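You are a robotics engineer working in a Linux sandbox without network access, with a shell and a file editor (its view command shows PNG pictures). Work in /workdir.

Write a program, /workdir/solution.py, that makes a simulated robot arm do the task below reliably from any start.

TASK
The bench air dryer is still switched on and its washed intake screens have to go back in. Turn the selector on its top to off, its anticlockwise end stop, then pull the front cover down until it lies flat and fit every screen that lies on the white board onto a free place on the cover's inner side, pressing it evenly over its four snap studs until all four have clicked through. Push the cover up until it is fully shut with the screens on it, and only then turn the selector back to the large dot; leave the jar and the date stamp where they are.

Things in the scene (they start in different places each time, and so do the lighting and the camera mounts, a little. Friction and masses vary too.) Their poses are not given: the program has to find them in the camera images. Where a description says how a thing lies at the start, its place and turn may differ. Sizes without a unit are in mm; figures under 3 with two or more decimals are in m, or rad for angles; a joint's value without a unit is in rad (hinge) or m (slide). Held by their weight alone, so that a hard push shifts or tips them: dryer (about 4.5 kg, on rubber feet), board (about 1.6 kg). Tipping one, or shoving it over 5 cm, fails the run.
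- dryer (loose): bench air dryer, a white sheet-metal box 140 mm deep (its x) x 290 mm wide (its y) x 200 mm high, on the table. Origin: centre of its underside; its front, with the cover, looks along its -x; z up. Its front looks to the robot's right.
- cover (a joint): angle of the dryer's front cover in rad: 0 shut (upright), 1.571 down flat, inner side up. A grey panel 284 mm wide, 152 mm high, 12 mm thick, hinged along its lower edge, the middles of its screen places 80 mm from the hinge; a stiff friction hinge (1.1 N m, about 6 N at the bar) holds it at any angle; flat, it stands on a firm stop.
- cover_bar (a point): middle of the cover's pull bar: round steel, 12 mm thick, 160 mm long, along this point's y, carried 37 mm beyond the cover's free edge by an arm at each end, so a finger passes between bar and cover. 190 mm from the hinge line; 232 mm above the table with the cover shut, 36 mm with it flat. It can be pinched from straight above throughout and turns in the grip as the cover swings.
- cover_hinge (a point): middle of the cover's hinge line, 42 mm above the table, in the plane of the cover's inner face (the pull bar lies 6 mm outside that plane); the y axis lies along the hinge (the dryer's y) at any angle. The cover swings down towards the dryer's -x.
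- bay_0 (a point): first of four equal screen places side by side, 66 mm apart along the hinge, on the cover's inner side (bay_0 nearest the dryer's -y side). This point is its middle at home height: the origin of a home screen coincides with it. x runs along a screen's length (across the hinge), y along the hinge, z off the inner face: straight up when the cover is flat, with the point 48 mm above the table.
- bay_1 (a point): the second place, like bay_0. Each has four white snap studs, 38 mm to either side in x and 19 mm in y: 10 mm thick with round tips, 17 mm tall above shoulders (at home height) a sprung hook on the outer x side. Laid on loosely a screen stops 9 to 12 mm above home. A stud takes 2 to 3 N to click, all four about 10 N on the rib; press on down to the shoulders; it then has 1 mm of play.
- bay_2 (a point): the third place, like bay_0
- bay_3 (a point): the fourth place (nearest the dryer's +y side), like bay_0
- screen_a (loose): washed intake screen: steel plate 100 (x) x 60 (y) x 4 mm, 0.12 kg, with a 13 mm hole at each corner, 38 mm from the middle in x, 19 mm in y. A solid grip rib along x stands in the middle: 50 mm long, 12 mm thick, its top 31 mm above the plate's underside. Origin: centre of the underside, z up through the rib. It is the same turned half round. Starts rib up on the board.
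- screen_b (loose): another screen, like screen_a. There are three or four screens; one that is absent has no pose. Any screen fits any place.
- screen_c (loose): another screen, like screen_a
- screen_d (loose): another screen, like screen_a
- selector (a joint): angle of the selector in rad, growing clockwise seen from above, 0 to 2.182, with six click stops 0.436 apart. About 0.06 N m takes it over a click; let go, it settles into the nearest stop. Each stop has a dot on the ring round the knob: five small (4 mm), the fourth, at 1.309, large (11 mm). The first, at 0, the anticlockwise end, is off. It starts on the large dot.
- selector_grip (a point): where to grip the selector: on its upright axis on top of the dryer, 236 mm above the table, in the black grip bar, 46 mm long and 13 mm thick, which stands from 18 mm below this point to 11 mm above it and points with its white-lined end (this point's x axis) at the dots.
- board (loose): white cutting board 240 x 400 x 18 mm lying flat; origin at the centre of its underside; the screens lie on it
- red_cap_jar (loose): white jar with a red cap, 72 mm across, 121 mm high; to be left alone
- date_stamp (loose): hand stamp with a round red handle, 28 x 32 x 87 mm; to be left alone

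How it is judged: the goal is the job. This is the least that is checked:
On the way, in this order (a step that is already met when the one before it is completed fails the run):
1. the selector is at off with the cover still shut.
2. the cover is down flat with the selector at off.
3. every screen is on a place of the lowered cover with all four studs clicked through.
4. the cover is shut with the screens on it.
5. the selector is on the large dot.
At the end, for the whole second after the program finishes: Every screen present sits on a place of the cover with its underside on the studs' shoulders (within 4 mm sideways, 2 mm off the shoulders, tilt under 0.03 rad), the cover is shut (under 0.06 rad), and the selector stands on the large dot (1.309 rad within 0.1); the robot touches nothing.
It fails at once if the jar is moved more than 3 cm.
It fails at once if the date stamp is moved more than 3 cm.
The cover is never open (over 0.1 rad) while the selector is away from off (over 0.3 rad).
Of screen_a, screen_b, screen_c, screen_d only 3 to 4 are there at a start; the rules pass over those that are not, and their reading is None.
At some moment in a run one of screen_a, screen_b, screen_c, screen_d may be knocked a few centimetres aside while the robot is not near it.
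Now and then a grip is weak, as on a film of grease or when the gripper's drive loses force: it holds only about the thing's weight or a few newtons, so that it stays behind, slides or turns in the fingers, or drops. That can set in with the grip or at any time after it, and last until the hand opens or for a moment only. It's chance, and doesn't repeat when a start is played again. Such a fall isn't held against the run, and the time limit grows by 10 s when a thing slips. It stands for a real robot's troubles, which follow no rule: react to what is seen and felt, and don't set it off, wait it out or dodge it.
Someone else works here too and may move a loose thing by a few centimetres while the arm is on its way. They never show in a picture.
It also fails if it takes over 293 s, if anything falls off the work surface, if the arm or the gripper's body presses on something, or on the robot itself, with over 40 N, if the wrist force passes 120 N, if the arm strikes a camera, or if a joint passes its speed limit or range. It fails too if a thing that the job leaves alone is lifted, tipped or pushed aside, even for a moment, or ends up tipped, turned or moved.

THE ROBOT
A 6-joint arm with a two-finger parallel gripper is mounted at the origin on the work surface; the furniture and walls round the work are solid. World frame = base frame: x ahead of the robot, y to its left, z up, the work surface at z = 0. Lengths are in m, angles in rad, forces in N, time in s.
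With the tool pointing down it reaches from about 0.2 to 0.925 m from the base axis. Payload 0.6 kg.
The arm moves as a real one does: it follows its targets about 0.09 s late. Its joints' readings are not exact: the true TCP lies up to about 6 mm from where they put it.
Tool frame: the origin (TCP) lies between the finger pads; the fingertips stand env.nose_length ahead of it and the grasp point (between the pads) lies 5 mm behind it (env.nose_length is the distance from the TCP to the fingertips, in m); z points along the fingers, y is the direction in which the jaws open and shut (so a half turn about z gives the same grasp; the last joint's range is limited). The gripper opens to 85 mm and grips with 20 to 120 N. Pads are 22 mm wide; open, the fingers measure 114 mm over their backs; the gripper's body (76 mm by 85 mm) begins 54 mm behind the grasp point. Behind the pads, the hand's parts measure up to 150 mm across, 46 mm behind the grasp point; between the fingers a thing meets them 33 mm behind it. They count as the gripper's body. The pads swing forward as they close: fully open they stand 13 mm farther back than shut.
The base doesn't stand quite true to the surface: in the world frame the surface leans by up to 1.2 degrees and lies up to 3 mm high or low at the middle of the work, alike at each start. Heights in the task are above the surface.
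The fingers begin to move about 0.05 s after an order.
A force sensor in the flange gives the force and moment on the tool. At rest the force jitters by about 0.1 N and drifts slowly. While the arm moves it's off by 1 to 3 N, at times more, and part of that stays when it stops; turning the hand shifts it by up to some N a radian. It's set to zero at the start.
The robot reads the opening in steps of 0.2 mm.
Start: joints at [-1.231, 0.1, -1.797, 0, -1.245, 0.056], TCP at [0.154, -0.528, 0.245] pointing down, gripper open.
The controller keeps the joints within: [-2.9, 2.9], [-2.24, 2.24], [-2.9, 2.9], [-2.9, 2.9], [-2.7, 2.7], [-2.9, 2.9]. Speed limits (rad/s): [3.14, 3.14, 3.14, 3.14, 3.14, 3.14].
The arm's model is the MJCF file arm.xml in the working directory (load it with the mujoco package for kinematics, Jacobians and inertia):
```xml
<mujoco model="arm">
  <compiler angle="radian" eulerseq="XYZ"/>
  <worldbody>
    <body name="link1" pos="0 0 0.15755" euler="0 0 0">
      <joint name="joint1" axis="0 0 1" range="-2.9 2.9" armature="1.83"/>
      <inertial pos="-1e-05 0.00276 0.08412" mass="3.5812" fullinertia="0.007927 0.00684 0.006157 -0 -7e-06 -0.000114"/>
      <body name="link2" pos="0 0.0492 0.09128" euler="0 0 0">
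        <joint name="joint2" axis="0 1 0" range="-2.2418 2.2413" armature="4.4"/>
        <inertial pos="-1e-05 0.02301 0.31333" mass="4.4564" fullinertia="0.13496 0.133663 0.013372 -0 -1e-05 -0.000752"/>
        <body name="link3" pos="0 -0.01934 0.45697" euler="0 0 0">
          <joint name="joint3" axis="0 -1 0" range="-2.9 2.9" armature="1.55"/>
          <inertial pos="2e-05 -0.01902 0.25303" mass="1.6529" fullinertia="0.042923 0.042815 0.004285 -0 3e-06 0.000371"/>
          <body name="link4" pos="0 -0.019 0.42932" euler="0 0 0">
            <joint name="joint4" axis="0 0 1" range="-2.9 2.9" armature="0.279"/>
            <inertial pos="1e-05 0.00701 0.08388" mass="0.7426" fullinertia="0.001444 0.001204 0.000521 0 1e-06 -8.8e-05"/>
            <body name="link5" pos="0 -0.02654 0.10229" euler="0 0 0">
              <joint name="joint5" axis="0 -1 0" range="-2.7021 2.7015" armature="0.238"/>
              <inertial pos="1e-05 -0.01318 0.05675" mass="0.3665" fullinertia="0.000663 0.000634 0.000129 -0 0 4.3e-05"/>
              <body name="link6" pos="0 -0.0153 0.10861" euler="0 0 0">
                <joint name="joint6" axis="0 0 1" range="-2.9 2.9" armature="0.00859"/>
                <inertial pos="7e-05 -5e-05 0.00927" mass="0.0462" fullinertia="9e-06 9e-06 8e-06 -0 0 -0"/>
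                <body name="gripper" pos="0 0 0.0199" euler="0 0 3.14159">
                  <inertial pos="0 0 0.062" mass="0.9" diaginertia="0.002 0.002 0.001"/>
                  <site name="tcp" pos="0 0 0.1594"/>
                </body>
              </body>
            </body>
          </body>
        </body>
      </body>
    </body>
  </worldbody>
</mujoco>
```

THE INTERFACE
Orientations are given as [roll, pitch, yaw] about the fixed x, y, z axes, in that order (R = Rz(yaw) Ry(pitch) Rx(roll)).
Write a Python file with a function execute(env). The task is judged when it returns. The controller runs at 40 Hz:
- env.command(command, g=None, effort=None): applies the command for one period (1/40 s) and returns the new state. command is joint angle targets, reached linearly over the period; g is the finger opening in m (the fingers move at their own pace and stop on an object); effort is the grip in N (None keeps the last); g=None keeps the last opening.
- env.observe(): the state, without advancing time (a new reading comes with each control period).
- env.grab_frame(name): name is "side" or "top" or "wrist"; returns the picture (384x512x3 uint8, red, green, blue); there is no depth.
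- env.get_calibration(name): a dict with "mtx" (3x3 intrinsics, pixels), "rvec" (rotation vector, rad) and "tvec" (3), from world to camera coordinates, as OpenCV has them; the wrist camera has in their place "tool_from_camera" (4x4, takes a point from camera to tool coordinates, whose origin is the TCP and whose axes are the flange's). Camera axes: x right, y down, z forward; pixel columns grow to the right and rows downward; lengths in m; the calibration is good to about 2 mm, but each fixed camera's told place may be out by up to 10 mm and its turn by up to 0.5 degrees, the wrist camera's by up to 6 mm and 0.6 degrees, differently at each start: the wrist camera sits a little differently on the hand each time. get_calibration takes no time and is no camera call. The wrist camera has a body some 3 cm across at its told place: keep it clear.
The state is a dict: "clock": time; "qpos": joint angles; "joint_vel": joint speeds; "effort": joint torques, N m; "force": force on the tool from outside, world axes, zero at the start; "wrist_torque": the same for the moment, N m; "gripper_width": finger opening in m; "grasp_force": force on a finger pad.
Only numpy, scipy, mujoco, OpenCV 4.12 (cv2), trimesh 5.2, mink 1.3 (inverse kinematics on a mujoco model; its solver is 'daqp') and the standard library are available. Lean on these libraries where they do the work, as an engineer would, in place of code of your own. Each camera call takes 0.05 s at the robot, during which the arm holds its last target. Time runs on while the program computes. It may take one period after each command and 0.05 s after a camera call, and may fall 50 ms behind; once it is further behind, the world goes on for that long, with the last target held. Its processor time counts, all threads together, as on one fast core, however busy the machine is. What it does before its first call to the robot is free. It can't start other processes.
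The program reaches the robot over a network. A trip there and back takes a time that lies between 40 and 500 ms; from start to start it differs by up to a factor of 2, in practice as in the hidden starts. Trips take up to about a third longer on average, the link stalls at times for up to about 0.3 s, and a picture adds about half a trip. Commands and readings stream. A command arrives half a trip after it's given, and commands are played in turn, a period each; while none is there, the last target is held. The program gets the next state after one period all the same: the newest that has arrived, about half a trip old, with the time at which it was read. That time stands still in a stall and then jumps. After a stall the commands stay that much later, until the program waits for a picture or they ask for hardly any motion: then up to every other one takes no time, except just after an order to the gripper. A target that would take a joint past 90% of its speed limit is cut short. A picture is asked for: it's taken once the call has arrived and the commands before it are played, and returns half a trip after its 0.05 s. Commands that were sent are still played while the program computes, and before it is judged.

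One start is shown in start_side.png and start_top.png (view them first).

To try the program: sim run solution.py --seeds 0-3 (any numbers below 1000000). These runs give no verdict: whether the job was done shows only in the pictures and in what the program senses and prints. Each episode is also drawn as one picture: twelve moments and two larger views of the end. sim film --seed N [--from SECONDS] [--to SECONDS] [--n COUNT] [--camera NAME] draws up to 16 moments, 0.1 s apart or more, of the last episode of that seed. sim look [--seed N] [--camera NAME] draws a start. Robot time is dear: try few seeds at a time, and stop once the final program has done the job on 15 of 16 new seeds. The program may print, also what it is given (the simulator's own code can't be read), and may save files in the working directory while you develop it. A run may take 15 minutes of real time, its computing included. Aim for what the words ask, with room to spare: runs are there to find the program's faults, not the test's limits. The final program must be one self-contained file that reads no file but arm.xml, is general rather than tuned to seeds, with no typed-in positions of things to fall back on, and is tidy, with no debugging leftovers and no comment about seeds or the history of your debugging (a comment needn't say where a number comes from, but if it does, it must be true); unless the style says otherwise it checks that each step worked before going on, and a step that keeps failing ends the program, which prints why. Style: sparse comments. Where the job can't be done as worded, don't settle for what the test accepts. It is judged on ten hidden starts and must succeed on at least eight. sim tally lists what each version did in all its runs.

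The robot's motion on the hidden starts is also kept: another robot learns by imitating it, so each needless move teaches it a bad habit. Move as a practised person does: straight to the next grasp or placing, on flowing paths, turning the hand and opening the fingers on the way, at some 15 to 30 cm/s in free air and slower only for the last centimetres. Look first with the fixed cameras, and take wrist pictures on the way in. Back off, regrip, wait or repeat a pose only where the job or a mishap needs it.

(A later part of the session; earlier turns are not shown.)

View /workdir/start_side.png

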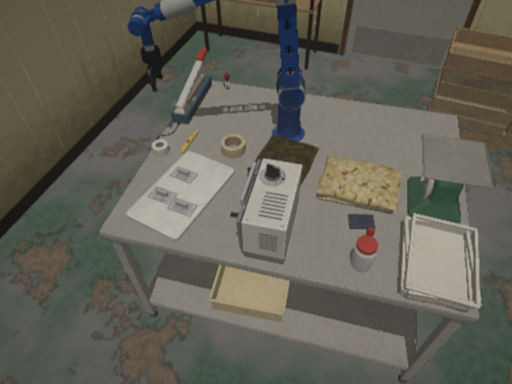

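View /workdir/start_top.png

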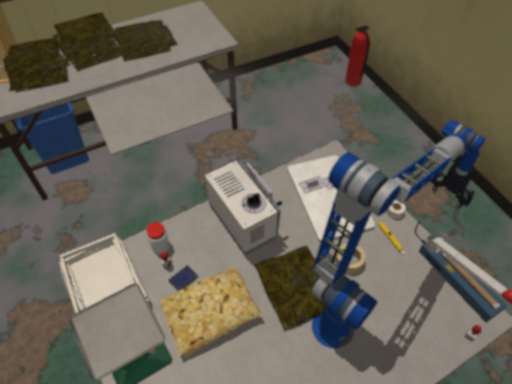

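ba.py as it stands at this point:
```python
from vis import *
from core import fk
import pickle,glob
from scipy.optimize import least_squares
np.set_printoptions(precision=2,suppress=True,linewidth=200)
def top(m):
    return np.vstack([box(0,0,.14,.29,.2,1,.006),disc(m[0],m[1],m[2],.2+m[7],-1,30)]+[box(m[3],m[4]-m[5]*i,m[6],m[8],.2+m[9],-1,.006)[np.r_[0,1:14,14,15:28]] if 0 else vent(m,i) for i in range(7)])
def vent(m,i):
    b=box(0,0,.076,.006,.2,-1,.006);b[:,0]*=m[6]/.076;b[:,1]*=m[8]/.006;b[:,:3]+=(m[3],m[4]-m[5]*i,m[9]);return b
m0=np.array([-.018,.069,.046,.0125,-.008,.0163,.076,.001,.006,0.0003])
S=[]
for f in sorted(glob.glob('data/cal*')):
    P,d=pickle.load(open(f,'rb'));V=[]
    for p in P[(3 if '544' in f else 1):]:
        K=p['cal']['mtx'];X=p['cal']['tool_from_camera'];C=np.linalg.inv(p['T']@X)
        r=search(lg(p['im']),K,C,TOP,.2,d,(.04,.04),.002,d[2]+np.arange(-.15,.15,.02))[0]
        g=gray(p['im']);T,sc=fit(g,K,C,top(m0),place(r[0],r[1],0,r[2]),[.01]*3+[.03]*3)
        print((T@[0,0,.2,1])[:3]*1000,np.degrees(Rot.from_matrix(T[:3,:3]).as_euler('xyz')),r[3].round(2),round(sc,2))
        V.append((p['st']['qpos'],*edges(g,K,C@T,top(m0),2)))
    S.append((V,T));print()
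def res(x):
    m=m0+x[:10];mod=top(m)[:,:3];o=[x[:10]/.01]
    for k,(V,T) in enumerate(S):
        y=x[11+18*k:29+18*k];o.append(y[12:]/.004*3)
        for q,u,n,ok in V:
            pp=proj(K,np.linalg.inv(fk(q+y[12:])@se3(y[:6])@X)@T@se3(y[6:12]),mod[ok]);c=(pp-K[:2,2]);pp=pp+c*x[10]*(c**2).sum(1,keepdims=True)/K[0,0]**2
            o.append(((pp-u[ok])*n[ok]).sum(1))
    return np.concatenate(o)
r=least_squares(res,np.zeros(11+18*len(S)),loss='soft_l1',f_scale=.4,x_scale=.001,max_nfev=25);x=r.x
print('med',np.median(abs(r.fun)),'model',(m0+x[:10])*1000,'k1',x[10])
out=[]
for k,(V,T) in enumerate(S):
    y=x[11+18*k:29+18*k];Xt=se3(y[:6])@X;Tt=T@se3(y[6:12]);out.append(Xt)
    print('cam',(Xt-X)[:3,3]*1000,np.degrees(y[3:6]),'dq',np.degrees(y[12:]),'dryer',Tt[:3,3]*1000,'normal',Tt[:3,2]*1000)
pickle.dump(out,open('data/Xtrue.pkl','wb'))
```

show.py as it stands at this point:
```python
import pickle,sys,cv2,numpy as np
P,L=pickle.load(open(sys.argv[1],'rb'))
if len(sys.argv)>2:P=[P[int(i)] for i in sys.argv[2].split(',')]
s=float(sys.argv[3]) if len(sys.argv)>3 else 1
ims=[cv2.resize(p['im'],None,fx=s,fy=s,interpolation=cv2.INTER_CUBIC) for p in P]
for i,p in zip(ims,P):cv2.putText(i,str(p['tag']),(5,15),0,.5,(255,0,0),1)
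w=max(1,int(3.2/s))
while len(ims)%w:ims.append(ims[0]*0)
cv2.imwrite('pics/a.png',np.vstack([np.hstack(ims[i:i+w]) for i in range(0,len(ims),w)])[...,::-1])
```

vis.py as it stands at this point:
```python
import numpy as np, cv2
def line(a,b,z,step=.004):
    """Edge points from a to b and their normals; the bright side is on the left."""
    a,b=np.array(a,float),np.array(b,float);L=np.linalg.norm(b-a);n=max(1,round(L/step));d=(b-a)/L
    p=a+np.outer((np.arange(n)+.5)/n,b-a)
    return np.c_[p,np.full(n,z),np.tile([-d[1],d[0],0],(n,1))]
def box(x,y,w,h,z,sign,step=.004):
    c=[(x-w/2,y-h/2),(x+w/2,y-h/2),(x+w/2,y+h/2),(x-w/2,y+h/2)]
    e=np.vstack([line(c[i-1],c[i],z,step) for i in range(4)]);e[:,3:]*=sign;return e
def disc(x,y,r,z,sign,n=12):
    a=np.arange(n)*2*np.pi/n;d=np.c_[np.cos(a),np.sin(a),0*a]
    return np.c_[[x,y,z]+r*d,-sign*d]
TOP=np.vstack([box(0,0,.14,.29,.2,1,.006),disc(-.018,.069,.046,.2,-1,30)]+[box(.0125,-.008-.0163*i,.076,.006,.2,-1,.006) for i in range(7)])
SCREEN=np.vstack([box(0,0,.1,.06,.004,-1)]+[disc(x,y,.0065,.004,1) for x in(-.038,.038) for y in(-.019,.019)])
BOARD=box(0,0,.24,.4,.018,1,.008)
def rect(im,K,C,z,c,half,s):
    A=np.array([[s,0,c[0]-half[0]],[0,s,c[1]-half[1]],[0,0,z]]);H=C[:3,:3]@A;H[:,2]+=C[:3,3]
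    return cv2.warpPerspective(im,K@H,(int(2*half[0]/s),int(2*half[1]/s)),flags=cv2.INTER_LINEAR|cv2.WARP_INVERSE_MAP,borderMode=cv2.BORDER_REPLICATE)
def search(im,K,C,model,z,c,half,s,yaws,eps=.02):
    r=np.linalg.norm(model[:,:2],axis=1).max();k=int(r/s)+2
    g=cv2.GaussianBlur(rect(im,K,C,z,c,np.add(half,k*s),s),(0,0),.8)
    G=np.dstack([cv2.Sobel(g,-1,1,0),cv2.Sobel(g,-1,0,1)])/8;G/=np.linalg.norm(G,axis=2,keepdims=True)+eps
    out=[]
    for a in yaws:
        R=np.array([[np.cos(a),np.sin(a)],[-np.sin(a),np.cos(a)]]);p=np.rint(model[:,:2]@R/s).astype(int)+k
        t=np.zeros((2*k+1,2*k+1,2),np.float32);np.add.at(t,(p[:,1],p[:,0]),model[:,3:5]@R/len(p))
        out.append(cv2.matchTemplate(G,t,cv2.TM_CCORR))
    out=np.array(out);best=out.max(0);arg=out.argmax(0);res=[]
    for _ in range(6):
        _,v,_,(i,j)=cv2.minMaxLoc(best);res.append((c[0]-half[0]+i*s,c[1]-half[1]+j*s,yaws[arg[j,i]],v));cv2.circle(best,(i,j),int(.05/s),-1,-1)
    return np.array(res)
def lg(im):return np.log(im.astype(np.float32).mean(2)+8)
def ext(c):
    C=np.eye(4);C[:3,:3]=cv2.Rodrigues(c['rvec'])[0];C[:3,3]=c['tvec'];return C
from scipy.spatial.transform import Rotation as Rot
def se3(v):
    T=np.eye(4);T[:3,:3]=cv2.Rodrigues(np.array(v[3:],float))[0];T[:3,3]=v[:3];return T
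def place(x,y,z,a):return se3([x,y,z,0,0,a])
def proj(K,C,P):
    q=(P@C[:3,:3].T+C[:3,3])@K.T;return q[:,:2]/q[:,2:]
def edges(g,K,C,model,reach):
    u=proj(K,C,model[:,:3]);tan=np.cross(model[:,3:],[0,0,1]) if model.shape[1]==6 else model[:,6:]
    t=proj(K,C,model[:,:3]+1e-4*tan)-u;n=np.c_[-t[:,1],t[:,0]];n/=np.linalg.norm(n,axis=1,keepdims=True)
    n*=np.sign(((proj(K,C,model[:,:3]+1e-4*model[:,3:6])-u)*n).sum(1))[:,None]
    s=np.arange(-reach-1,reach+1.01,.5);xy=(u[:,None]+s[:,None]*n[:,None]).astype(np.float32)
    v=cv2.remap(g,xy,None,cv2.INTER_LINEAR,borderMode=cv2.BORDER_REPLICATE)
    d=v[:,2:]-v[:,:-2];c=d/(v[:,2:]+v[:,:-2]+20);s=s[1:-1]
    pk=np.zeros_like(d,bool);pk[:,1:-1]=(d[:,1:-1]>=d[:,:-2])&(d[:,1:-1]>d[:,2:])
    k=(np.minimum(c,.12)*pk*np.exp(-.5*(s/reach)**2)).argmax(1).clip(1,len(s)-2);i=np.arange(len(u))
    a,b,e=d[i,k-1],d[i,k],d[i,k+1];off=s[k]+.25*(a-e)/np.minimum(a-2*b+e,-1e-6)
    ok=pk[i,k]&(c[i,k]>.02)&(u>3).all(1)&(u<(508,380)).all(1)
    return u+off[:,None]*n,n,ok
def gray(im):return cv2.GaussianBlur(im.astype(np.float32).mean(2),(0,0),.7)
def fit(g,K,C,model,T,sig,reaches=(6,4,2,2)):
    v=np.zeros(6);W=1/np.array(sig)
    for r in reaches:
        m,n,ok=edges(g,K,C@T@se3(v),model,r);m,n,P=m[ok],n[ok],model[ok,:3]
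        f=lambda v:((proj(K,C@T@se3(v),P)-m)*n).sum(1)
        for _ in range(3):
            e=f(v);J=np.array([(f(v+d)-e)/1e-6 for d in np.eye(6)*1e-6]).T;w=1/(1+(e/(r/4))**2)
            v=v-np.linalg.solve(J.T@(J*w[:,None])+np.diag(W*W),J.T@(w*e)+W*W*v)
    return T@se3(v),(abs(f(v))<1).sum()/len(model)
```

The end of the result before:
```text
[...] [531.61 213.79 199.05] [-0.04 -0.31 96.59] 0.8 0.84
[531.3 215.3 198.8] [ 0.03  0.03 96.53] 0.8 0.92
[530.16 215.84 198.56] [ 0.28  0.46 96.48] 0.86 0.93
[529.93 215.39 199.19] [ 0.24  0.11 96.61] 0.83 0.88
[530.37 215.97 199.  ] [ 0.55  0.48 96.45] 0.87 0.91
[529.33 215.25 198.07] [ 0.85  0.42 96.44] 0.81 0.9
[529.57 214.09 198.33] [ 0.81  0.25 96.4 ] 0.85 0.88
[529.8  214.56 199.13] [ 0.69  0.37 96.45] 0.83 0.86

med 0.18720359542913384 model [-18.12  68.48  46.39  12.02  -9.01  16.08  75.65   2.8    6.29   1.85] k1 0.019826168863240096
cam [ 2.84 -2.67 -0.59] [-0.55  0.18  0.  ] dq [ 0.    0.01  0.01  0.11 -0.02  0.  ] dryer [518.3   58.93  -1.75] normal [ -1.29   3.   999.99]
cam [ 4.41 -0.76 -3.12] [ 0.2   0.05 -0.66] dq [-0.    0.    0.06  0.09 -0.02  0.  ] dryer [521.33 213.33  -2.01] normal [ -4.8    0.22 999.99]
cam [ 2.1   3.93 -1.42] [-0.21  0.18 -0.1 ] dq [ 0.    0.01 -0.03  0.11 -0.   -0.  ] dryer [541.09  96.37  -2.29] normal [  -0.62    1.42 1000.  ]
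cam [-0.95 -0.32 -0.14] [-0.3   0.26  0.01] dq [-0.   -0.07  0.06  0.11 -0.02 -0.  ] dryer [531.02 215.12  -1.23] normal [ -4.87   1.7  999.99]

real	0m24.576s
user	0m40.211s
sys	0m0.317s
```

```bash
cd /workdir; python - <<'E'
s=open('ba.py').read()
s=s.replace("pp=pp+c*x[10]*(c**2).sum(1,keepdims=True)/K[0,0]**2","pp=pp+c*x[10]*(c**2).sum(1,keepdims=True)/K[0,0]**2+c*x[-1]+x[-3:-1]*300").replace("11+18*len(S)","14+18*len(S)").replace("'k1',x[10]","'k1',x[10],x[-3:]*300").replace("        print((T@","        0 and print((T@").replace("y[12:]/.004*3","y[12:]/.004*1.5")
open('ba.py','w').write(s)
E
python ba.py
```

```text




med 0.18592788665045504 model [-18.11  68.52  46.37  12.03  -8.95  16.08  75.67   2.84   6.29   1.88] k1 0.019955716015868166 [-0.12 -0.89 -0.18]
cam [ 3.05 -2.67 -0.34] [-0.53  0.28  0.02] dq [-0.    0.01  0.02  0.11 -0.03  0.  ] dryer [518.27  58.93  -1.67] normal [  -0.95    2.96 1000.  ]
cam [ 4.62 -0.76 -2.88] [ 0.22  0.15 -0.63] dq [-0.   -0.    0.07  0.09 -0.04 -0.  ] dryer [521.37 213.41  -1.81] normal [ -4.69  -0.05 999.99]
cam [ 2.34  3.95 -1.14] [-0.19  0.28 -0.07] dq [ 0.    0.02 -0.03  0.11 -0.01  0.  ] dryer [540.96  96.37  -2.35] normal [  -0.1     1.35 1000.  ]
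cam [-0.68 -0.25  0.19] [-0.3   0.36  0.14] dq [-0.   -0.5   0.05  0.12 -0.05 -0.  ] dryer [532.4  215.82   2.93] normal [-10.95  -1.11 999.94]
```

```bash
cd /workdir; python - <<'E'
s=open('ba.py').read()
s=s.replace("c*x[10]*(c**2).sum(1,keepdims=True)/K[0,0]**2+c*x[-1]+x[-3:-1]*300","c*x[-4+k]*(c**2).sum(1,keepdims=True)/K[0,0]**2").replace("14+18*len(S)","15+18*len(S)").replace("x[10],x[-3:]*300","x[-4:]*100").replace("*1.5","*3").replace("data/Xtrue","data/Xt2")
open('ba2.py','w').write(s)
E
python ba2.py
sed -i 's/return q\[:,:2\]\/q\[:,2:\]/c=q[:,:2]\/q[:,2:]-K[:2,2];return K[:2,2]+c*(1+K1*(c**2).sum(1,keepdims=True)\/K[0,0]**2)/; s/^def line/K1=0\ndef line/' vis.py
cat > fing.py <<'E'
import vis;vis.K1=.02
from vis import *
import pickle,glob
from scipy.optimize import least_squares
np.set_printoptions(precision=2,suppress=True,linewidth=200)
Xs=pickle.load(open('data/Xt2.pkl','rb'));P=[pickle.load(open(f,'rb'))[0][0] for f in sorted(glob.glob('data/cal*'))]
K=P[0]['cal']['mtx'];X0=P[0]['cal']['tool_from_camera']
ims=[p['im'] for p in P]+[pickle.load(open(f,'rb'))['wrist'] for f in sorted(glob.glob('data/g*'))[4:]]
def back(u,ax,val):
    d=Xs[0][:3,:3]@np.linalg.solve(K,[*u,1]);o=Xs[0][:3,3];return o+d*(val-o[ax])/d[ax]
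segs=np.array([[back((348,253.6),2,.001),back((358,253.3),2,.001)],[back((344.6,258),1,.0427),back((342,287),1,.0427)],[back((344.8,298),1,.0427),back((362,331),1,.0427)],
 [back((362,340),2,-.05),back((346,365),2,-.06)],[back((289,351),2,-.07),back((311,350.5),2,-.07)],[back((313.7,352.5),2,-.07),back((314.3,358),2,-.07)]])
N=[8,16,16,12,14,5]
def model(segs):
    o=[]
    for (a,b),n,sg in zip(segs,N,(-1,1,1,1,-1,-1)):
        p=np.linspace(a,b,n);t=(b-a)/np.linalg.norm(b-a);nn=sg*np.cross(p-X0[:3,3],t);nn/=np.linalg.norm(nn,axis=1,keepdims=True);o.append(np.c_[p,nn,np.tile(t,(n,1))])
    o=np.vstack(o);return np.vstack([o,o*np.tile([1,-1,1],3)])
def coarse(g,mod):
    gx,gy=cv2.Sobel(np.log(g+20),-1,1,0),cv2.Sobel(np.log(g+20),-1,0,1);G=cv2.GaussianBlur(np.dstack([gx,gy]),(0,0),1.5);C=np.linalg.inv(X0)
    u=proj(K,C,mod[:,:3]);n=proj(K,C,mod[:,:3]+1e-4*mod[:,3:6])-u;n/=np.linalg.norm(n,axis=1,keepdims=True)
    s=np.stack(np.meshgrid(*[np.arange(-.008,.0081,.001)]*2,np.arange(-.008,.0081,.002)),-1).reshape(-1,3)
    U=proj(K,C,(mod[None,:,:3]+s[:,None]).reshape(-1,3)).reshape(len(s),-1,2).astype(np.float32)
    return s[(cv2.remap(G,U,None,1)*n).sum((1,2)).argmax()]
print(segs.reshape(-1,6)*1000)
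for it in range(3):
    mod=model(segs);E=[];Xe=[]
    for i,im in enumerate(ims):
        g=gray(im);C=np.linalg.inv(X0);T,sc=fit(g,K,C,mod,se3([*coarse(g,mod),0,0,0]),[.004]*3+[.007]*3,(4,3,2,2));X=np.linalg.inv(C@T);Xe.append(X);E.append(edges(g,K,C@T,mod,2))
        e=X@np.linalg.inv(Xs[i]) if i<4 else X@np.linalg.inv(X0)
        print(i,round(sc,2),e[:3,3]*1000,np.degrees(cv2.Rodrigues(e[:3,:3])[0].ravel()))
    def res(x):
        m=model(segs+x[:36].reshape(6,2,3))[:,:3];o=[x[:36]/.003]
        for i in range(8):
            y=x[36+6*i:42+6*i];u,n,ok=E[i];o.append(((proj(K,np.linalg.inv(se3(y)@(Xs[i] if i<4 else X0)),m)-u)*n).sum(1)[ok]/.5)
            o.append(y/(np.repeat([.0001,.0005],3) if i<4 else np.repeat([.004,.006],3)))
        return np.concatenate(o)
    x0=np.zeros(84)
    for i in range(4,8):e=Xe[i]@np.linalg.inv(X0);x0[36+6*i:42+6*i]=np.r_[e[:3,3],cv2.Rodrigues(e[:3,:3])[0].ravel()]
    r=least_squares(res,x0,loss='soft_l1',x_scale=.001,max_nfev=30);segs=segs+r.x[:36].reshape(6,2,3);print(np.median(abs(r.fun)));print(segs.reshape(-1,6)*1000)
o=cv2.resize(ims[0],None,fx=3,fy=3)
for u,w in zip(proj(K,np.linalg.inv(Xs[0]),mod[:,:3]),proj(K,np.linalg.inv(Xs[0]),mod[:,:3]+.001*mod[:,3:6])):cv2.line(o,tuple((u*3+1).astype(int)),tuple((w*3+1).astype(int)),(255,0,0))
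cv2.imwrite('pics/a.png',o[650:,...,::-1])
E
python fing.py
```

View /workdir/pics/a.png

```text




med 0.1875385869683684 model [-18.12  68.48  46.39  12.02  -9.02  16.08  75.65   2.8    6.29   1.86] k1 [2.1  1.88 2.06 1.8 ]
cam [ 2.83 -2.67 -0.67] [-0.55  0.19  0.  ] dq [ 0.    0.01  0.01  0.11 -0.02  0.  ] dryer [518.29  58.93  -1.74] normal [ -1.23   2.98 999.99]
cam [ 4.42 -0.76 -3.04] [ 0.2   0.04 -0.66] dq [ 0.    0.    0.06  0.09 -0.02  0.  ] dryer [521.31 213.32  -2.  ] normal [ -4.77   0.27 999.99]
cam [ 2.09  3.94 -1.47] [-0.21  0.18 -0.1 ] dq [ 0.    0.01 -0.03  0.11 -0.    0.  ] dryer [541.08  96.38  -2.29] normal [  -0.56    1.4  1000.  ]
cam [-0.93 -0.31 -0.  ] [-0.3   0.25  0.01] dq [-0.   -0.07  0.06  0.12 -0.02  0.  ] dryer [531.   215.13  -1.26] normal [ -4.85   1.67 999.99]
[[  7.59  45.33   1.     7.72  50.11   1.  ]
 [  7.09  42.7   -2.38  -8.2   42.7   -2.72]
 [-10.74  42.7   -7.77 -10.42  42.7  -29.65]
 [  3.72  33.76 -50.     4.12  25.45 -60.  ]
 [ 18.79   7.21 -70.    18.89  12.51 -70.  ]
 [ 18.29  13.2  -70.    16.64  13.44 -70.  ]]
0 0.89 [ 0.12  0.01 -1.25] [-0.15 -0.48 -0.01]
1 0.93 [ 0.13  0.14 -1.29] [ 0.41 -0.5   0.75]
2 0.93 [-0.17  0.03 -1.16] [ 0.12 -0.64  0.36]
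3 0.81 [ 0.03 -0.13 -1.06] [-0.26 -0.71 -0.25]
4 0.84 [-1.04  0.31 -8.04] [-0.59 -1.2  -0.05]
5 0.85 [-4.13 -1.01 -5.8 ] [-0.29 -1.3  -0.36]
6 0.92 [ 0.09 -1.26  1.17] [ 0.12 -0.27  0.4 ]
7 0.94 [ 0.18  2.09 -2.02] [-0.45 -0.5  -0.07]
0.3437819593248399
[[ 10.83  45.13  -4.24  10.4   49.8   -3.01]
 [  7.44  43.12   0.26  -7.98  43.09   0.1 ]
 [-13.18  43.93  -8.   -11.64  43.13 -29.58]
 [  7.73  35.15 -49.68   5.21  26.14 -59.  ]
 [ 19.49   6.76 -70.49  19.3   12.08 -70.26]
 [ 18.15  12.89 -71.15  16.54  12.92 -74.92]]
0 0.87 [ 0.04 -0.02 -0.13] [-0.05  0.04  0.09]
1 0.79 [ 0.09  0.01 -0.14] [-0.07  0.05  0.36]
2 0.86 [-0.22  0.06 -0.01] [ 0.07 -0.09  0.27]
3 0.78 [-0.06 -0.04  0.22] [-0.01 -0.14 -0.  ]
4 0.74 [-1.19  0.42 -6.61] [-0.25 -0.61  0.23]
5 0.83 [-4.25 -0.98 -4.28] [-0.01 -0.67 -0.19]
6 0.86 [ 0.04 -1.27  2.41] [0.01 0.33 0.32]
7 0.89 [ 0.1   2.07 -0.6 ] [-0.57  0.14 -0.17]
0.39244989193725177
[[ 12.1   45.19  -6.44  11.42  49.67  -5.04]
 [  6.86  43.27   0.66  -8.31  43.54   1.76]
 [-13.65  44.16  -7.11 -11.49  43.06 -28.79]
 [  8.26  34.94 -49.91   6.3   25.73 -60.02]
 [ 21.54   5.97 -72.69  21.09  11.97 -72.14]
 [ 22.04  12.08 -73.11  15.8   13.16 -74.35]]
0 0.87 [ 0.02 -0.03  0.07] [-0.01  0.16  0.09]
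1 0.82 [ 0.09 -0.   -0.09] [-0.09  0.07  0.33]
2 0.79 [-0.13  0.17 -0.2 ] [ 0.32 -0.16  0.45]
3 0.78 [-0.02 -0.1   0.36] [-0.2  -0.07 -0.14]
4 0.76 [-1.2   0.32 -6.15] [-0.48 -0.52  0.03]
5 0.87 [-4.08 -1.05 -4.38] [-0.17 -0.79 -0.26]
6 0.85 [ 0.16 -1.34  2.19] [-0.25  0.27  0.16]
7 0.85 [ 0.13  2.08 -0.5 ] [-0.5   0.18 -0.16]
0.4340106224330169
[[ 12.44  45.31  -6.92  12.36  50.15  -7.41]
 [  5.63  43.54   1.5   -9.27  43.61   1.91]
 [-13.92  44.35  -5.79 -12.03  43.29 -28.03]
 [ 11.99  34.45 -52.31   7.99  24.29 -62.34]
 [ 26.3    5.89 -77.82  26.16  12.23 -77.57]
 [ 22.1   11.94 -74.85  15.43  13.35 -74.1 ]]
```

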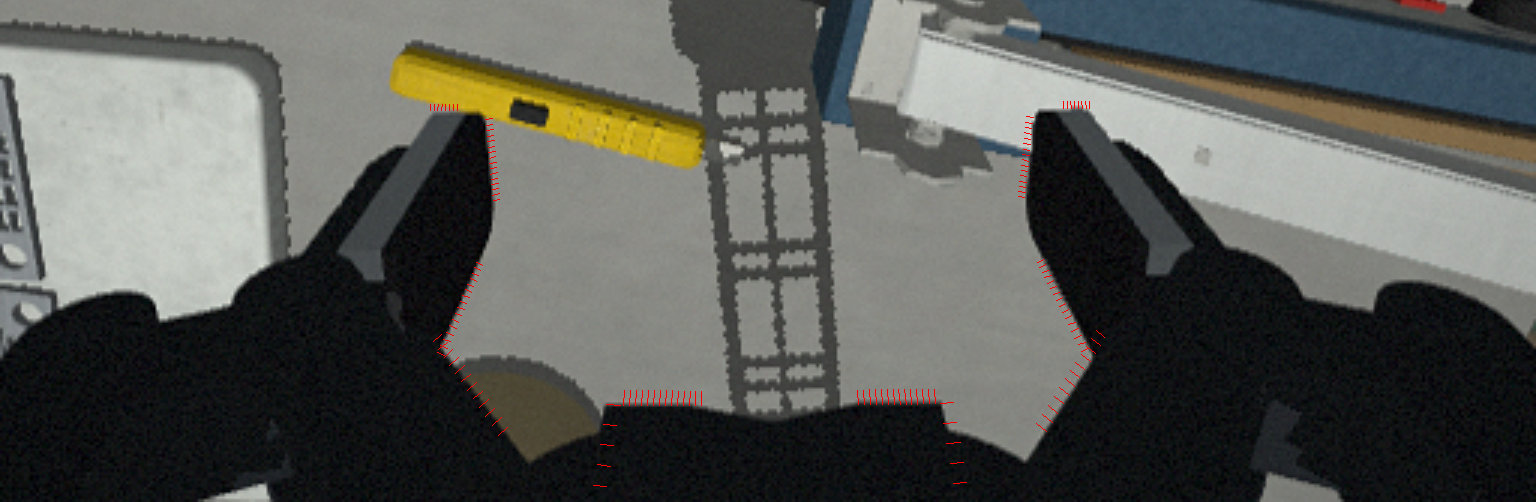

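```bash
cd /workdir; python - <<'E'
s=open('fing.py').read()
s=s.replace("o=[x[:36]/.003]","o=[(segs+x[:36].reshape(6,2,3)-S0).ravel()/.004];ep=(proj(K,C0,(segs+x[:36].reshape(6,2,3)).reshape(-1,3)).reshape(6,2,2)-U0);o.append((ep*TT[:,None]).sum(2).ravel()*20)")
s=s.replace("for it in range(3):","S0=segs.copy();C0=np.linalg.inv(Xs[0]);U0=proj(K,C0,S0.reshape(-1,3)).reshape(6,2,2);TT=U0[:,1]-U0[:,0];TT/=np.linalg.norm(TT,axis=1,keepdims=True)\nfor it in range(3):").replace("loss='soft_l1',","loss='soft_l1',f_scale=2,")
open('fing.py','w').write(s)
E
python fing.py | tail -22
cat > m5.py <<'E'
import vis;vis.K1=.02
from vis import *
import pickle,glob
Xs=pickle.load(open('data/Xt2.pkl','rb'));P,d=pickle.load(open('data/cal_517_62.pkl','rb'))
TOP=np.vstack([box(0,0,.14,.29,.1985,1,.006),disc(-.0181,.0685,.0464,.2013,-1,30)]+[box(.012,-.009-.01608*i,.0757,.0063,.2003,-1,.006) for i in range(7)])
def rect2(im,K,C,z,x0,x1,y0,y1,s):
    X,Y=np.meshgrid(np.arange(x0,x1,s),np.arange(y0,y1,s));u=proj(K,C,np.c_[X.ravel(),Y.ravel(),np.full(X.size,z)]).reshape(*X.shape,2).astype(np.float32)
    o=cv2.remap(im,u,None,cv2.INTER_CUBIC)
    for x in np.arange(np.ceil(x0*100)/100,x1,.01):o[:8,int(round((x-x0)/s))%o.shape[1]]=(255,0,0)
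    return o
o=[];o2=[]
for i in (2,5,6,8,9,12):
    p=P[i];K=p['cal']['mtx'];C=np.linalg.inv(p['T']@Xs[0]);T,sc=fit(gray(p['im']),K,C,TOP,place(.5183,.0589,0,np.radians(96)),[.01]*3+[.03]*3)
    print(sc,T[:3,3],np.linalg.inv(C@T)[:3,3])
    o.append(rect2(p['im'],K,C@T,.232,-.12,-.04,-.11,.11,.00033333)[:,:240])
    o2.append(np.vstack([rect2(p['im'],K,C@T,z,-.05,.03,.02,.12,.00033333)[:,:240] for z in(.2013,.247)]))
cv2.imwrite('pics/a.png',np.vstack([np.hstack(o),np.hstack(o2)])[...,::-1])
E
python m5.py
```

View /workdir/pics/a.png

```text
0.4160036097817827
[[ 12.21  42.29  -7.12  11.83  47.22  -5.97]
 [  5.58  43.19   0.51 -10.5   43.4    0.84]
 [-13.68  44.22  -3.66 -12.73  43.63 -27.14]
 [  8.53  30.94 -54.86   6.44  24.12 -61.82]
 [ 23.94   6.3  -75.35  23.56  11.25 -74.87]
 [ 19.61  12.6  -71.4   21.37  12.14 -74.74]]
0 0.98 [ 0.07 -0.11 -0.17] [-0.08  0.12 -0.01]
1 0.97 [ 0.12  0.03 -0.55] [ 0.05 -0.09  0.42]
2 0.84 [-0.12  0.23 -0.48] [ 0.39 -0.26  0.5 ]
3 0.85 [ 0.   -0.15  0.03] [-0.24 -0.23 -0.18]
4 0.82 [-1.17  0.3  -6.49] [-0.63 -0.78  0.03]
5 0.85 [-4.26 -1.05 -4.13] [-0.23 -0.88 -0.3 ]
6 0.99 [ 0.11 -1.38  2.02] [-0.4   0.2   0.07]
7 0.92 [ 0.07  2.12 -0.52] [-0.47  0.13 -0.08]
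0.4292850987893151
[[ 13.28  41.54  -9.13  12.67  46.59  -7.51]
 [  4.1   44.04   3.27 -11.68  43.93   2.63]
 [-14.68  44.71  -2.28 -13.32  43.9  -26.48]
 [ 10.15  30.05 -56.55   9.64  22.79 -64.88]
 [ 26.28   5.88 -77.84  26.07  10.56 -77.56]
 [ 20.81  12.24 -72.63  23.81  11.55 -77.19]]
0.9157608695652174 [5.18835963e-01 5.73900634e-02 1.44710806e-04] [-0.07356635  0.00528796  0.42855552]
0.9456521739130435 [ 5.18698688e-01  5.80709513e-02 -5.85553577e-05] [ 0.02326191 -0.00374605  0.47893371]
0.8994565217391305 [ 5.18308774e-01  5.81522519e-02 -2.64013695e-04] [-0.1479008   0.0129076   0.43481592]
0.9782608695652174 [ 5.18063192e-01  5.73476799e-02 -2.78020641e-04] [-0.00304932 -0.07401147  0.48970415]
0.9864130434782609 [ 5.17814248e-01  5.73803758e-02 -4.43385844e-04] [-0.08813108 -0.065278    0.47724522]
0.967391304347826 [ 5.18784337e-01  5.84351813e-02 -1.66554345e-04] [ 0.07873657 -0.00460729  0.48958786]
```

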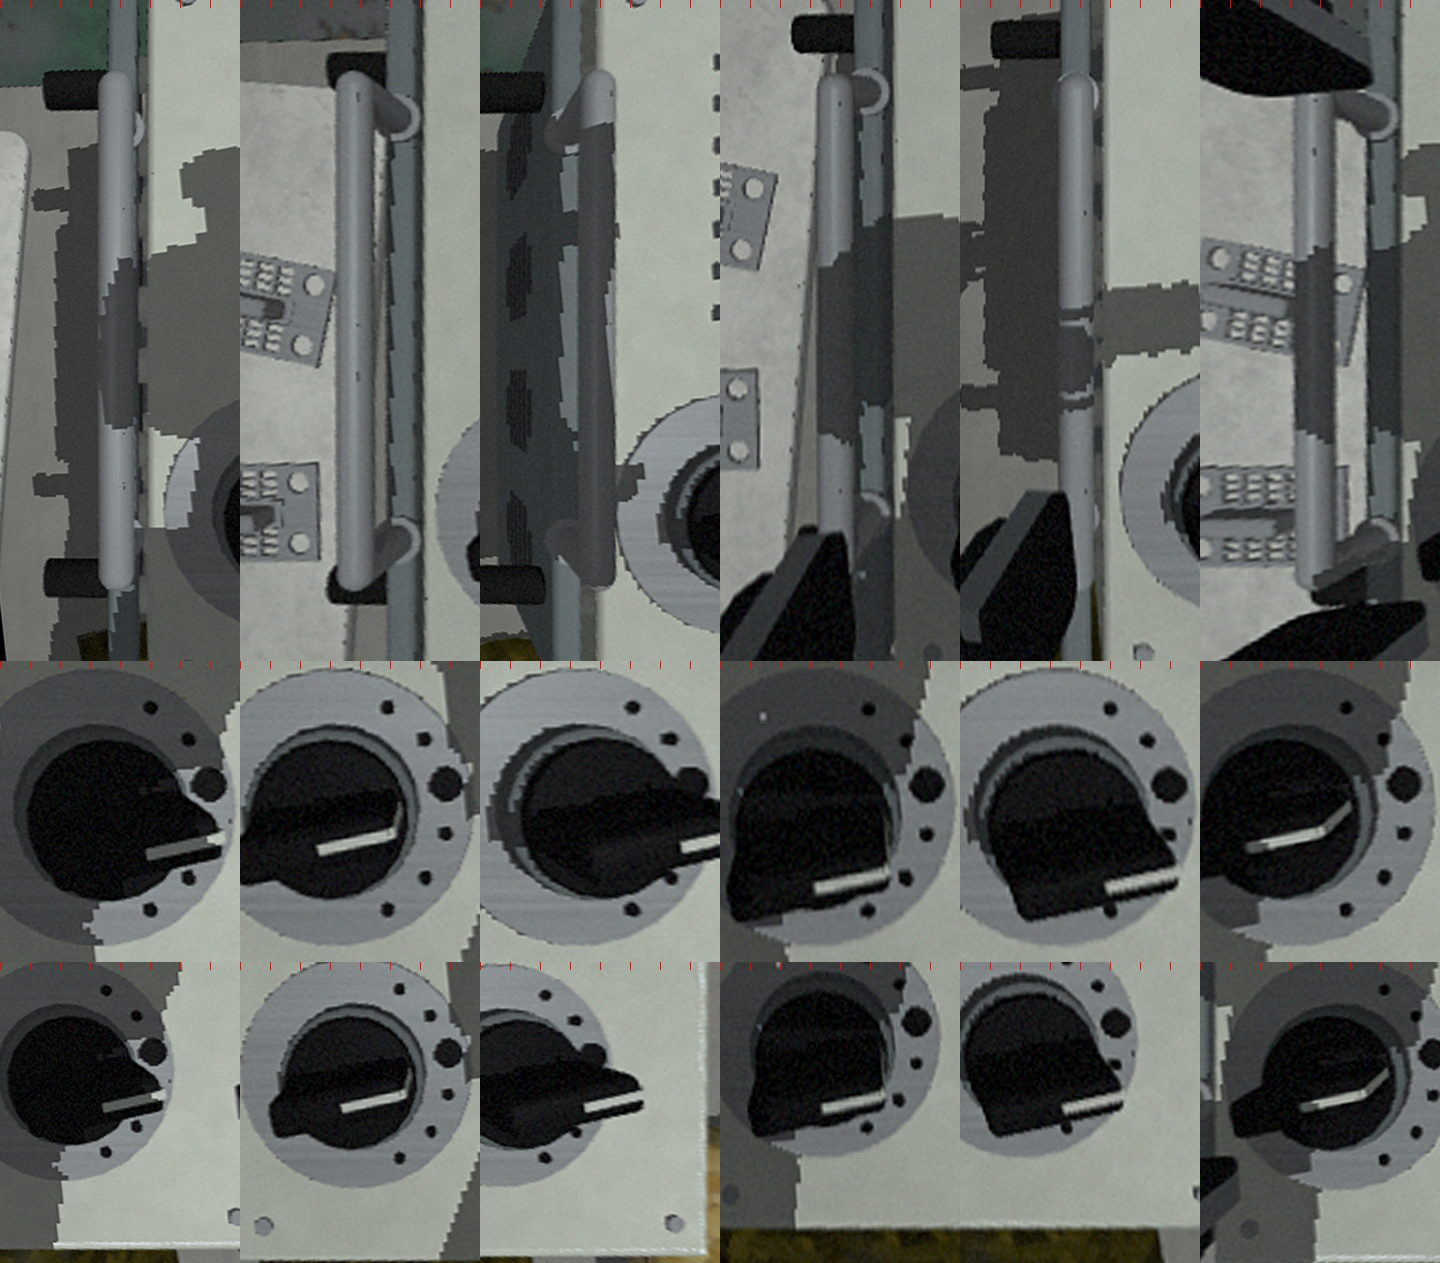

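```bash
cd /workdir; sed -i 's/for it in range(3):/for it in range(2):/; s/-S0).ravel()\/.004/-S0).ravel()\/.001/' fing.py; python fing.py | tail -15
cat > base.py <<'E'
import cv2
import mujoco
import numpy as np
from scipy.spatial.transform import Rotation

DT = 1 / 40
LENS_K1 = 0.02  # radial distortion of the wrist lens


class Failure(Exception):
    pass


# ---------------------------------------------------------------- geometry

def se3(v):
    T = np.eye(4)
    T[:3, :3] = cv2.Rodrigues(np.array(v[3:], float))[0]
    T[:3, 3] = v[:3]
    return T


def frame(x, y, z, yaw=0.0):
    return se3([x, y, z, 0, 0, yaw])


def at(T, p):
    return np.asarray(p, float) @ T[:3, :3].T + T[:3, 3]


def heading(T):
    return np.arctan2(T[1, 0], T[0, 0])


def wrap(a, period=2 * np.pi):
    return (a + period / 2) % period - period / 2


inv = np.linalg.inv
norm = np.linalg.norm


# ---------------------------------------------------------------- edge models
# One row per edge point: position, direction to the brighter side, tangent.

def edge(a, b, bright, step=0.004):
    a, b = np.array(a, float), np.array(b, float)
    n = max(1, round(norm(b - a) / step))
    points = a + np.outer((np.arange(n) + 0.5) / n, b - a)
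    return np.c_[points, np.tile(np.r_[bright, (b - a) / norm(b - a)], (n, 1))]


def box(x, y, z, dx, dy, sign, step=0.004):
    """Rectangle, brighter inside (sign 1) or darker inside (sign -1)."""
    c = np.array([(-1, -1, 0), (1, -1, 0), (1, 1, 0), (-1, 1, 0)]) * (dx / 2, dy / 2, 0) + (x, y, z)
    inward = [(1, 0, 0), (0, 1, 0), (-1, 0, 0), (0, -1, 0)]
    return np.vstack([edge(c[i - 1], c[i], np.multiply(sign, inward[i]), step) for i in range(4)])


def disc(x, y, z, r, sign, n=12):
    a = np.arange(n) * 2 * np.pi / n
    out = np.c_[np.cos(a), np.sin(a), 0 * a]
    return np.c_[(x, y, z) + r * out, -sign * out, np.cross(out, (0, 0, 1))]


def moved(T, model):
    R = T[:3, :3].T
    return np.c_[at(T, model[:, :3]), model[:, 3:6] @ R, model[:, 6:] @ R]


def hand_outline():
    """Edges of the open fingers and the palm as the wrist camera sees them, in the tool frame."""
    rows = []
    for a, b, bright in HANDSEGS:
        rows.append(edge(np.divide(a, 1000), np.divide(b, 1000), bright, 0.001))
    right = np.vstack(rows)
    return np.vstack([right, right * np.tile((1, -1, 1), 3)])


KNOB = np.array([-0.018, 0.0687])
OFF_HEADING = 1.091
RUN_ANGLE = 1.309
HINGE = np.array([-0.075, 0, 0.042])
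CORNERS = [(x, y) for x in (-0.038, 0.038) for y in (-0.019, 0.019)]

DRYER = np.vstack([box(0, 0, 0.1985, 0.14, 0.29, 1, 0.006), disc(*KNOB, 0.2013, 0.0464, -1, 30)]
                  + [box(0.012, -0.009 - 0.01608 * i, 0.2003, 0.0757, 0.0063, -1, 0.006) for i in range(7)])
SCREEN = np.vstack([box(0, 0, 0.004, 0.1, 0.06, -1)] + [disc(x, y, 0.004, 0.0065, 1) for x, y in CORNERS])
BOARD = box(0, 0, 0.018, 0.24, 0.4, 1, 0.008)


# ---------------------------------------------------------------- vision

class View:
    def __init__(self, image, K, camera_from_world, k1=0.0):
        self.grey = image.astype(np.float32).mean(2)
        self.smooth = cv2.GaussianBlur(self.grey, (0, 0), 0.7)
        self.K, self.C, self.k1 = K, camera_from_world, k1

    def project(self, points):
        p = at(self.C, points)
        p = p[..., :2] / p[..., 2:]
        p = p * (1 + self.k1 * (p * p).sum(-1, keepdims=True))
        return p * np.diag(self.K)[:2] + self.K[:2, 2]

    def sample(self, points, image=None):
        image = self.smooth if image is None else image
        return cv2.remap(image, self.project(points).astype(np.float32), None, cv2.INTER_LINEAR,
                         borderMode=cv2.BORDER_REPLICATE)

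    def normals(self, model):
        u = self.project(model[:, :3])
        t = self.project(model[:, :3] + 1e-4 * model[:, 6:]) - u
        n = np.c_[-t[:, 1], t[:, 0]] / norm(t, axis=1, keepdims=True)
        side = ((self.project(model[:, :3] + 1e-4 * model[:, 3:6]) - u) * n).sum(1, keepdims=True)
        return u, n * np.sign(side)

    def search(self, model, base, half, cell, turns, count=1):
        """Best poses of a flat model within `half` of the pose `base`, as (pose, score)."""
        k = int(norm(model[:, :2], axis=1).max() / cell) + 2
        nx, ny = (int(h / cell) for h in half)
        x, y = np.meshgrid(np.arange(-nx - k, nx + k + 1) * cell, np.arange(-ny - k, ny + k + 1) * cell)
        plane = self.sample(at(base, np.dstack([x, y, 0 * x + model[:, 2].mean()])))
        plane = cv2.GaussianBlur(np.log(plane + 8), (0, 0), 0.8)
        grad = np.dstack([cv2.Sobel(plane, -1, 1, 0), cv2.Sobel(plane, -1, 0, 1)]) / 8
        grad /= norm(grad, axis=2, keepdims=True) + 0.02
        scores = []
        for a in turns:
            m = moved(frame(0, 0, 0, a), model)
            ij = np.rint(m[:, :2] / cell).astype(int) + k
            template = np.zeros((2 * k + 1, 2 * k + 1, 2), np.float32)
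            np.add.at(template, (ij[:, 1], ij[:, 0]), m[:, 3:5] / len(m))
            scores.append(cv2.matchTemplate(grad, template, cv2.TM_CCORR))
        best, turn = np.max(scores, 0), np.argmax(scores, 0)
        found = []
        for _ in range(count):
            _, score, _, (i, j) = cv2.minMaxLoc(best)
            found.append((base @ frame((i - nx) * cell, (j - ny) * cell, 0, turns[turn[j, i]]), score))
            cv2.circle(best, (i, j), int(0.055 / cell), -1, -1)
        return found

    def edges(self, model, reach):
        u, n = self.normals(model)
        s = np.arange(-reach - 1, reach + 1.01, 0.5)
        v = cv2.remap(self.smooth, (u[:, None] + s[:, None] * n[:, None]).astype(np.float32), None,
                      cv2.INTER_LINEAR, borderMode=cv2.BORDER_REPLICATE)
        rise, s = v[:, 2:] - v[:, :-2], s[1:-1]
        contrast = rise / (v[:, 2:] + v[:, :-2] + 20)
        peak = np.zeros_like(rise, bool)
        peak[:, 1:-1] = (rise[:, 1:-1] >= rise[:, :-2]) & (rise[:, 1:-1] > rise[:, 2:])
        k = (np.minimum(contrast, 0.12) * peak * np.exp(-0.5 * (s / reach) ** 2)).argmax(1).clip(1, len(s) - 2)
        i = np.arange(len(u))
        a, b, c = rise[i, k - 1], rise[i, k], rise[i, k + 1]
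        offset = s[k] + 0.25 * (a - c) / np.minimum(a - 2 * b + c, -1e-6)
        ok = peak[i, k] & (contrast[i, k] > 0.02) & (u > 3).all(1) & (u < (508, 380)).all(1)
        return (u + offset[:, None] * n)[ok], n[ok], model[ok, :3]

    def fit(self, model, pose, sigma, reaches=(6, 4, 2, 2)):
        """Refine a pose on the picture's edges; also gives the share of the model that matches."""
        v, prior = np.zeros(6), 1 / np.square(sigma)
        for reach in reaches:
            seen, n, points = self.edges(moved(pose @ se3(v), model), reach)
            points = at(inv(pose @ se3(v)), points)

            def error(v):
                return ((self.project(at(pose @ se3(v), points)) - seen) * n).sum(1)

            for _ in range(3):
                e = error(v)
                J = np.array([(error(v + d) - e) / 1e-6 for d in np.eye(6) * 1e-6]).T
                w = 1 / (1 + (4 * e / reach) ** 2)
                v = v - np.linalg.solve(J.T @ (J * w[:, None]) + np.diag(prior), J.T @ (w * e) + prior * v)
        return pose @ se3(v), (abs(error(v)) < 1).sum() / len(model)


def calibrate_mount(image, K, told):
    """The wrist camera's true place on the hand, from the outline of the open gripper."""
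    view, model = View(image, K, inv(told), LENS_K1), hand_outline()
    log = cv2.GaussianBlur(np.log(view.smooth + 20), (0, 0), 1.5)
    grad = np.dstack([cv2.Sobel(log, -1, 1, 0), cv2.Sobel(log, -1, 0, 1)])
    steps = np.arange(-8, 9) * 0.001
    shifts = np.stack(np.meshgrid(steps, steps, steps[::2]), -1).reshape(-1, 3)
    score = (view.sample(model[::2, :3] + shifts[:, None], grad) * view.normals(model[::2])[1]).sum((1, 2))
    hand, match = view.fit(model, frame(*shifts[score.argmax()]), [0.004] * 3 + [0.004] * 3, (4, 3, 2, 2))
    return inv(hand) @ told, match


# ---------------------------------------------------------------- arm

class Arm:
    """Moves the hand, pointing down, through poses (x, y, z, yaw)."""

    def __init__(self, env):
        self.model = mujoco.MjModel.from_xml_path("arm.xml")
        self.data = mujoco.MjData(self.model)
        self.env = env
        self.state = env.observe()
        self.q = self.state["qpos"].copy()
        T = self.fk(self.q)
        self.pose = np.r_[T[:3, 3], heading(T)]

    def fk(self, q):
        self.data.qpos[:] = q
        mujoco.mj_kinematics(self.model, self.data)
        T = np.eye(4)
        T[:3, :3], T[:3, 3] = self.data.site_xmat[0].reshape(3, 3), self.data.site_xpos[0]
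        return T

    def ik(self, pose):
        goal = frame(*pose) @ np.diag([1.0, -1, -1, 1])
        q, J = self.q.copy(), np.zeros((6, 6))
        for _ in range(20):
            T = self.fk(q)
            e = np.r_[goal[:3, 3] - T[:3, 3], Rotation.from_matrix(goal[:3, :3] @ T[:3, :3].T).as_rotvec()]
            if abs(e).max() < 1e-5 and (abs(q) < self.model.jnt_range[:, 1] - 0.02).all():
                return q
            mujoco.mj_comPos(self.model, self.data)
            mujoco.mj_jacSite(self.model, self.data, J[:3], J[3:], 0)
            q += np.linalg.solve(J, e)
        raise Failure(f"the pose {np.round(pose, 3)} is out of reach")

    def step(self, pose, opening=None, effort=None):
        self.q, self.pose = self.ik(pose), np.array(pose, float)
        self.state = self.env.command(self.q, opening, effort)

    def hold(self, seconds, opening=None, effort=None):
        for _ in range(round(seconds / DT)):
            self.step(self.pose, opening, effort)

    def plan(self, poses, speed=0.28, slow=None, blend=0.04, accel=0.9):
        """One pose per period along a path with rounded corners; the last 15 mm at speed `slow`."""
        scale = np.array([1, 1, 1, 0.17])
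        p = np.array([self.pose, *poses]) * scale
        p = p[np.r_[True, norm(np.diff(p, axis=0), axis=1) > 1e-5]]
        if len(p) < 2:
            return p / scale
        path, u = [p[:1]], np.linspace(0, 1, 12)[:, None]
        for a, b, c in zip(p, p[1:], p[2:]):
            enter, leave = (b + (e - b) * min(0.49, blend / norm(e - b)) for e in (a, c))
            path.append((1 - u) ** 2 * enter + 2 * u * (1 - u) * b + u * u * leave)
        path = np.vstack(path + [p[-1:]])
        length = np.r_[0, np.cumsum(norm(np.diff(path, axis=0), axis=1))]
        s, ds = np.linspace(0, length[-1], int(length[-1] / 0.002) + 3, retstep=True)
        path = np.array([np.interp(s, length, c) for c in path.T]).T
        bend = np.r_[0, norm(np.diff(path, 2, axis=0), axis=1) / ds ** 2, 0]
        v2 = np.minimum(speed ** 2, 1.5 * accel / (bend + 1e-6))
        if slow:
            v2[s > s[-1] - 0.015] = slow ** 2
        v2[[0, -1]] = 0
        v = np.sqrt((v2 + 2 * accel * abs(s[:, None] - s)).min(1))
        t = np.r_[0, np.cumsum(2 * ds / (v[1:] + v[:-1]))]
        ticks = np.arange(-4, t[-1] / DT + 5) * DT
        return np.array([np.convolve(np.interp(ticks, t, c), np.ones(5) / 5, "valid") for c in path.T]).T[1:] / scale

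    def move(self, *poses, opening=None, **limits):
        for pose in self.plan(poses, **limits):
            self.step(pose, opening)
E
cat > dev.py <<'E'

import pickle as _p, os as _o, sys as _s
class _Env:
    def __init__(s,e): s.e=e;s.pics=[];s.log=[];s.nose_length=e.nose_length
    def observe(s): return s.e.observe()
    def get_calibration(s,n): return s.e.get_calibration(n)
    def _tag(s):
        f=_s._getframe(2);o=[]
        while f and f.f_code.co_name!='execute' and len(o)<9:o.append(f.f_code.co_name);f=f.f_back
        return '/'.join(x for x in o[::-1] if x not in('step','_ex','run','attempt','<lambda>'))
    def command(s,q,g=None,effort=None):
        st=s.e.command(q,g,effort);s.log.append((s._tag(),np.array(q),g,st));return st
    def grab_frame(s,n):
        im=s.e.grab_frame(n);st=s.e.observe();s.pics.append(dict(tag='%d %.1f %s'%(len(s.pics),st['clock'],s._tag()),name=n,im=im,st=st,cal=s.e.get_calibration(n)));return im
_ex=execute
def execute(env):
    e=_Env(env);k='%04d'%(int(abs(env.get_calibration('side')['tvec']).sum()*1e6)%10000);print('id',k)
    try:_ex(e)
    finally:_p.dump((e.pics,e.log),open(f'data/r{k}.pkl','wb'))
E
```

```text
0 0.89 [ 0.07 -0.02 -0.16] [-0.15  0.04  0.01]
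1 0.92 [ 0.02  0.17 -0.05] [0.41 0.06 0.77]
2 0.92 [-0.26  0.02  0.09] [ 0.06 -0.06  0.28]
3 0.83 [-0.01 -0.12  0.19] [-0.23 -0.11 -0.21]
4 0.82 [-1.24  0.33 -6.65] [-0.58 -0.63  0.02]
5 0.85 [-4.29 -1.01 -4.44] [-0.27 -0.78 -0.31]
6 0.9 [ 0.14 -1.31  1.98] [-0.45  0.14  0.05]
7 0.92 [ 0.05  2.08 -0.73] [-0.45  0.05 -0.1 ]
0.41001400320444176
[[  8.39  45.06   0.4    8.49  49.88   0.6 ]
 [  6.61  42.58  -1.42  -8.63  42.48  -2.  ]
 [-11.69  43.16  -6.47 -11.38  42.99 -28.66]
 [  5.38  32.51 -51.34   4.44  24.91 -59.9 ]
 [ 19.6    7.08 -70.67  19.41  12.4  -70.41]
 [ 18.43  12.86 -70.18  17.52  13.15 -70.89]]
```

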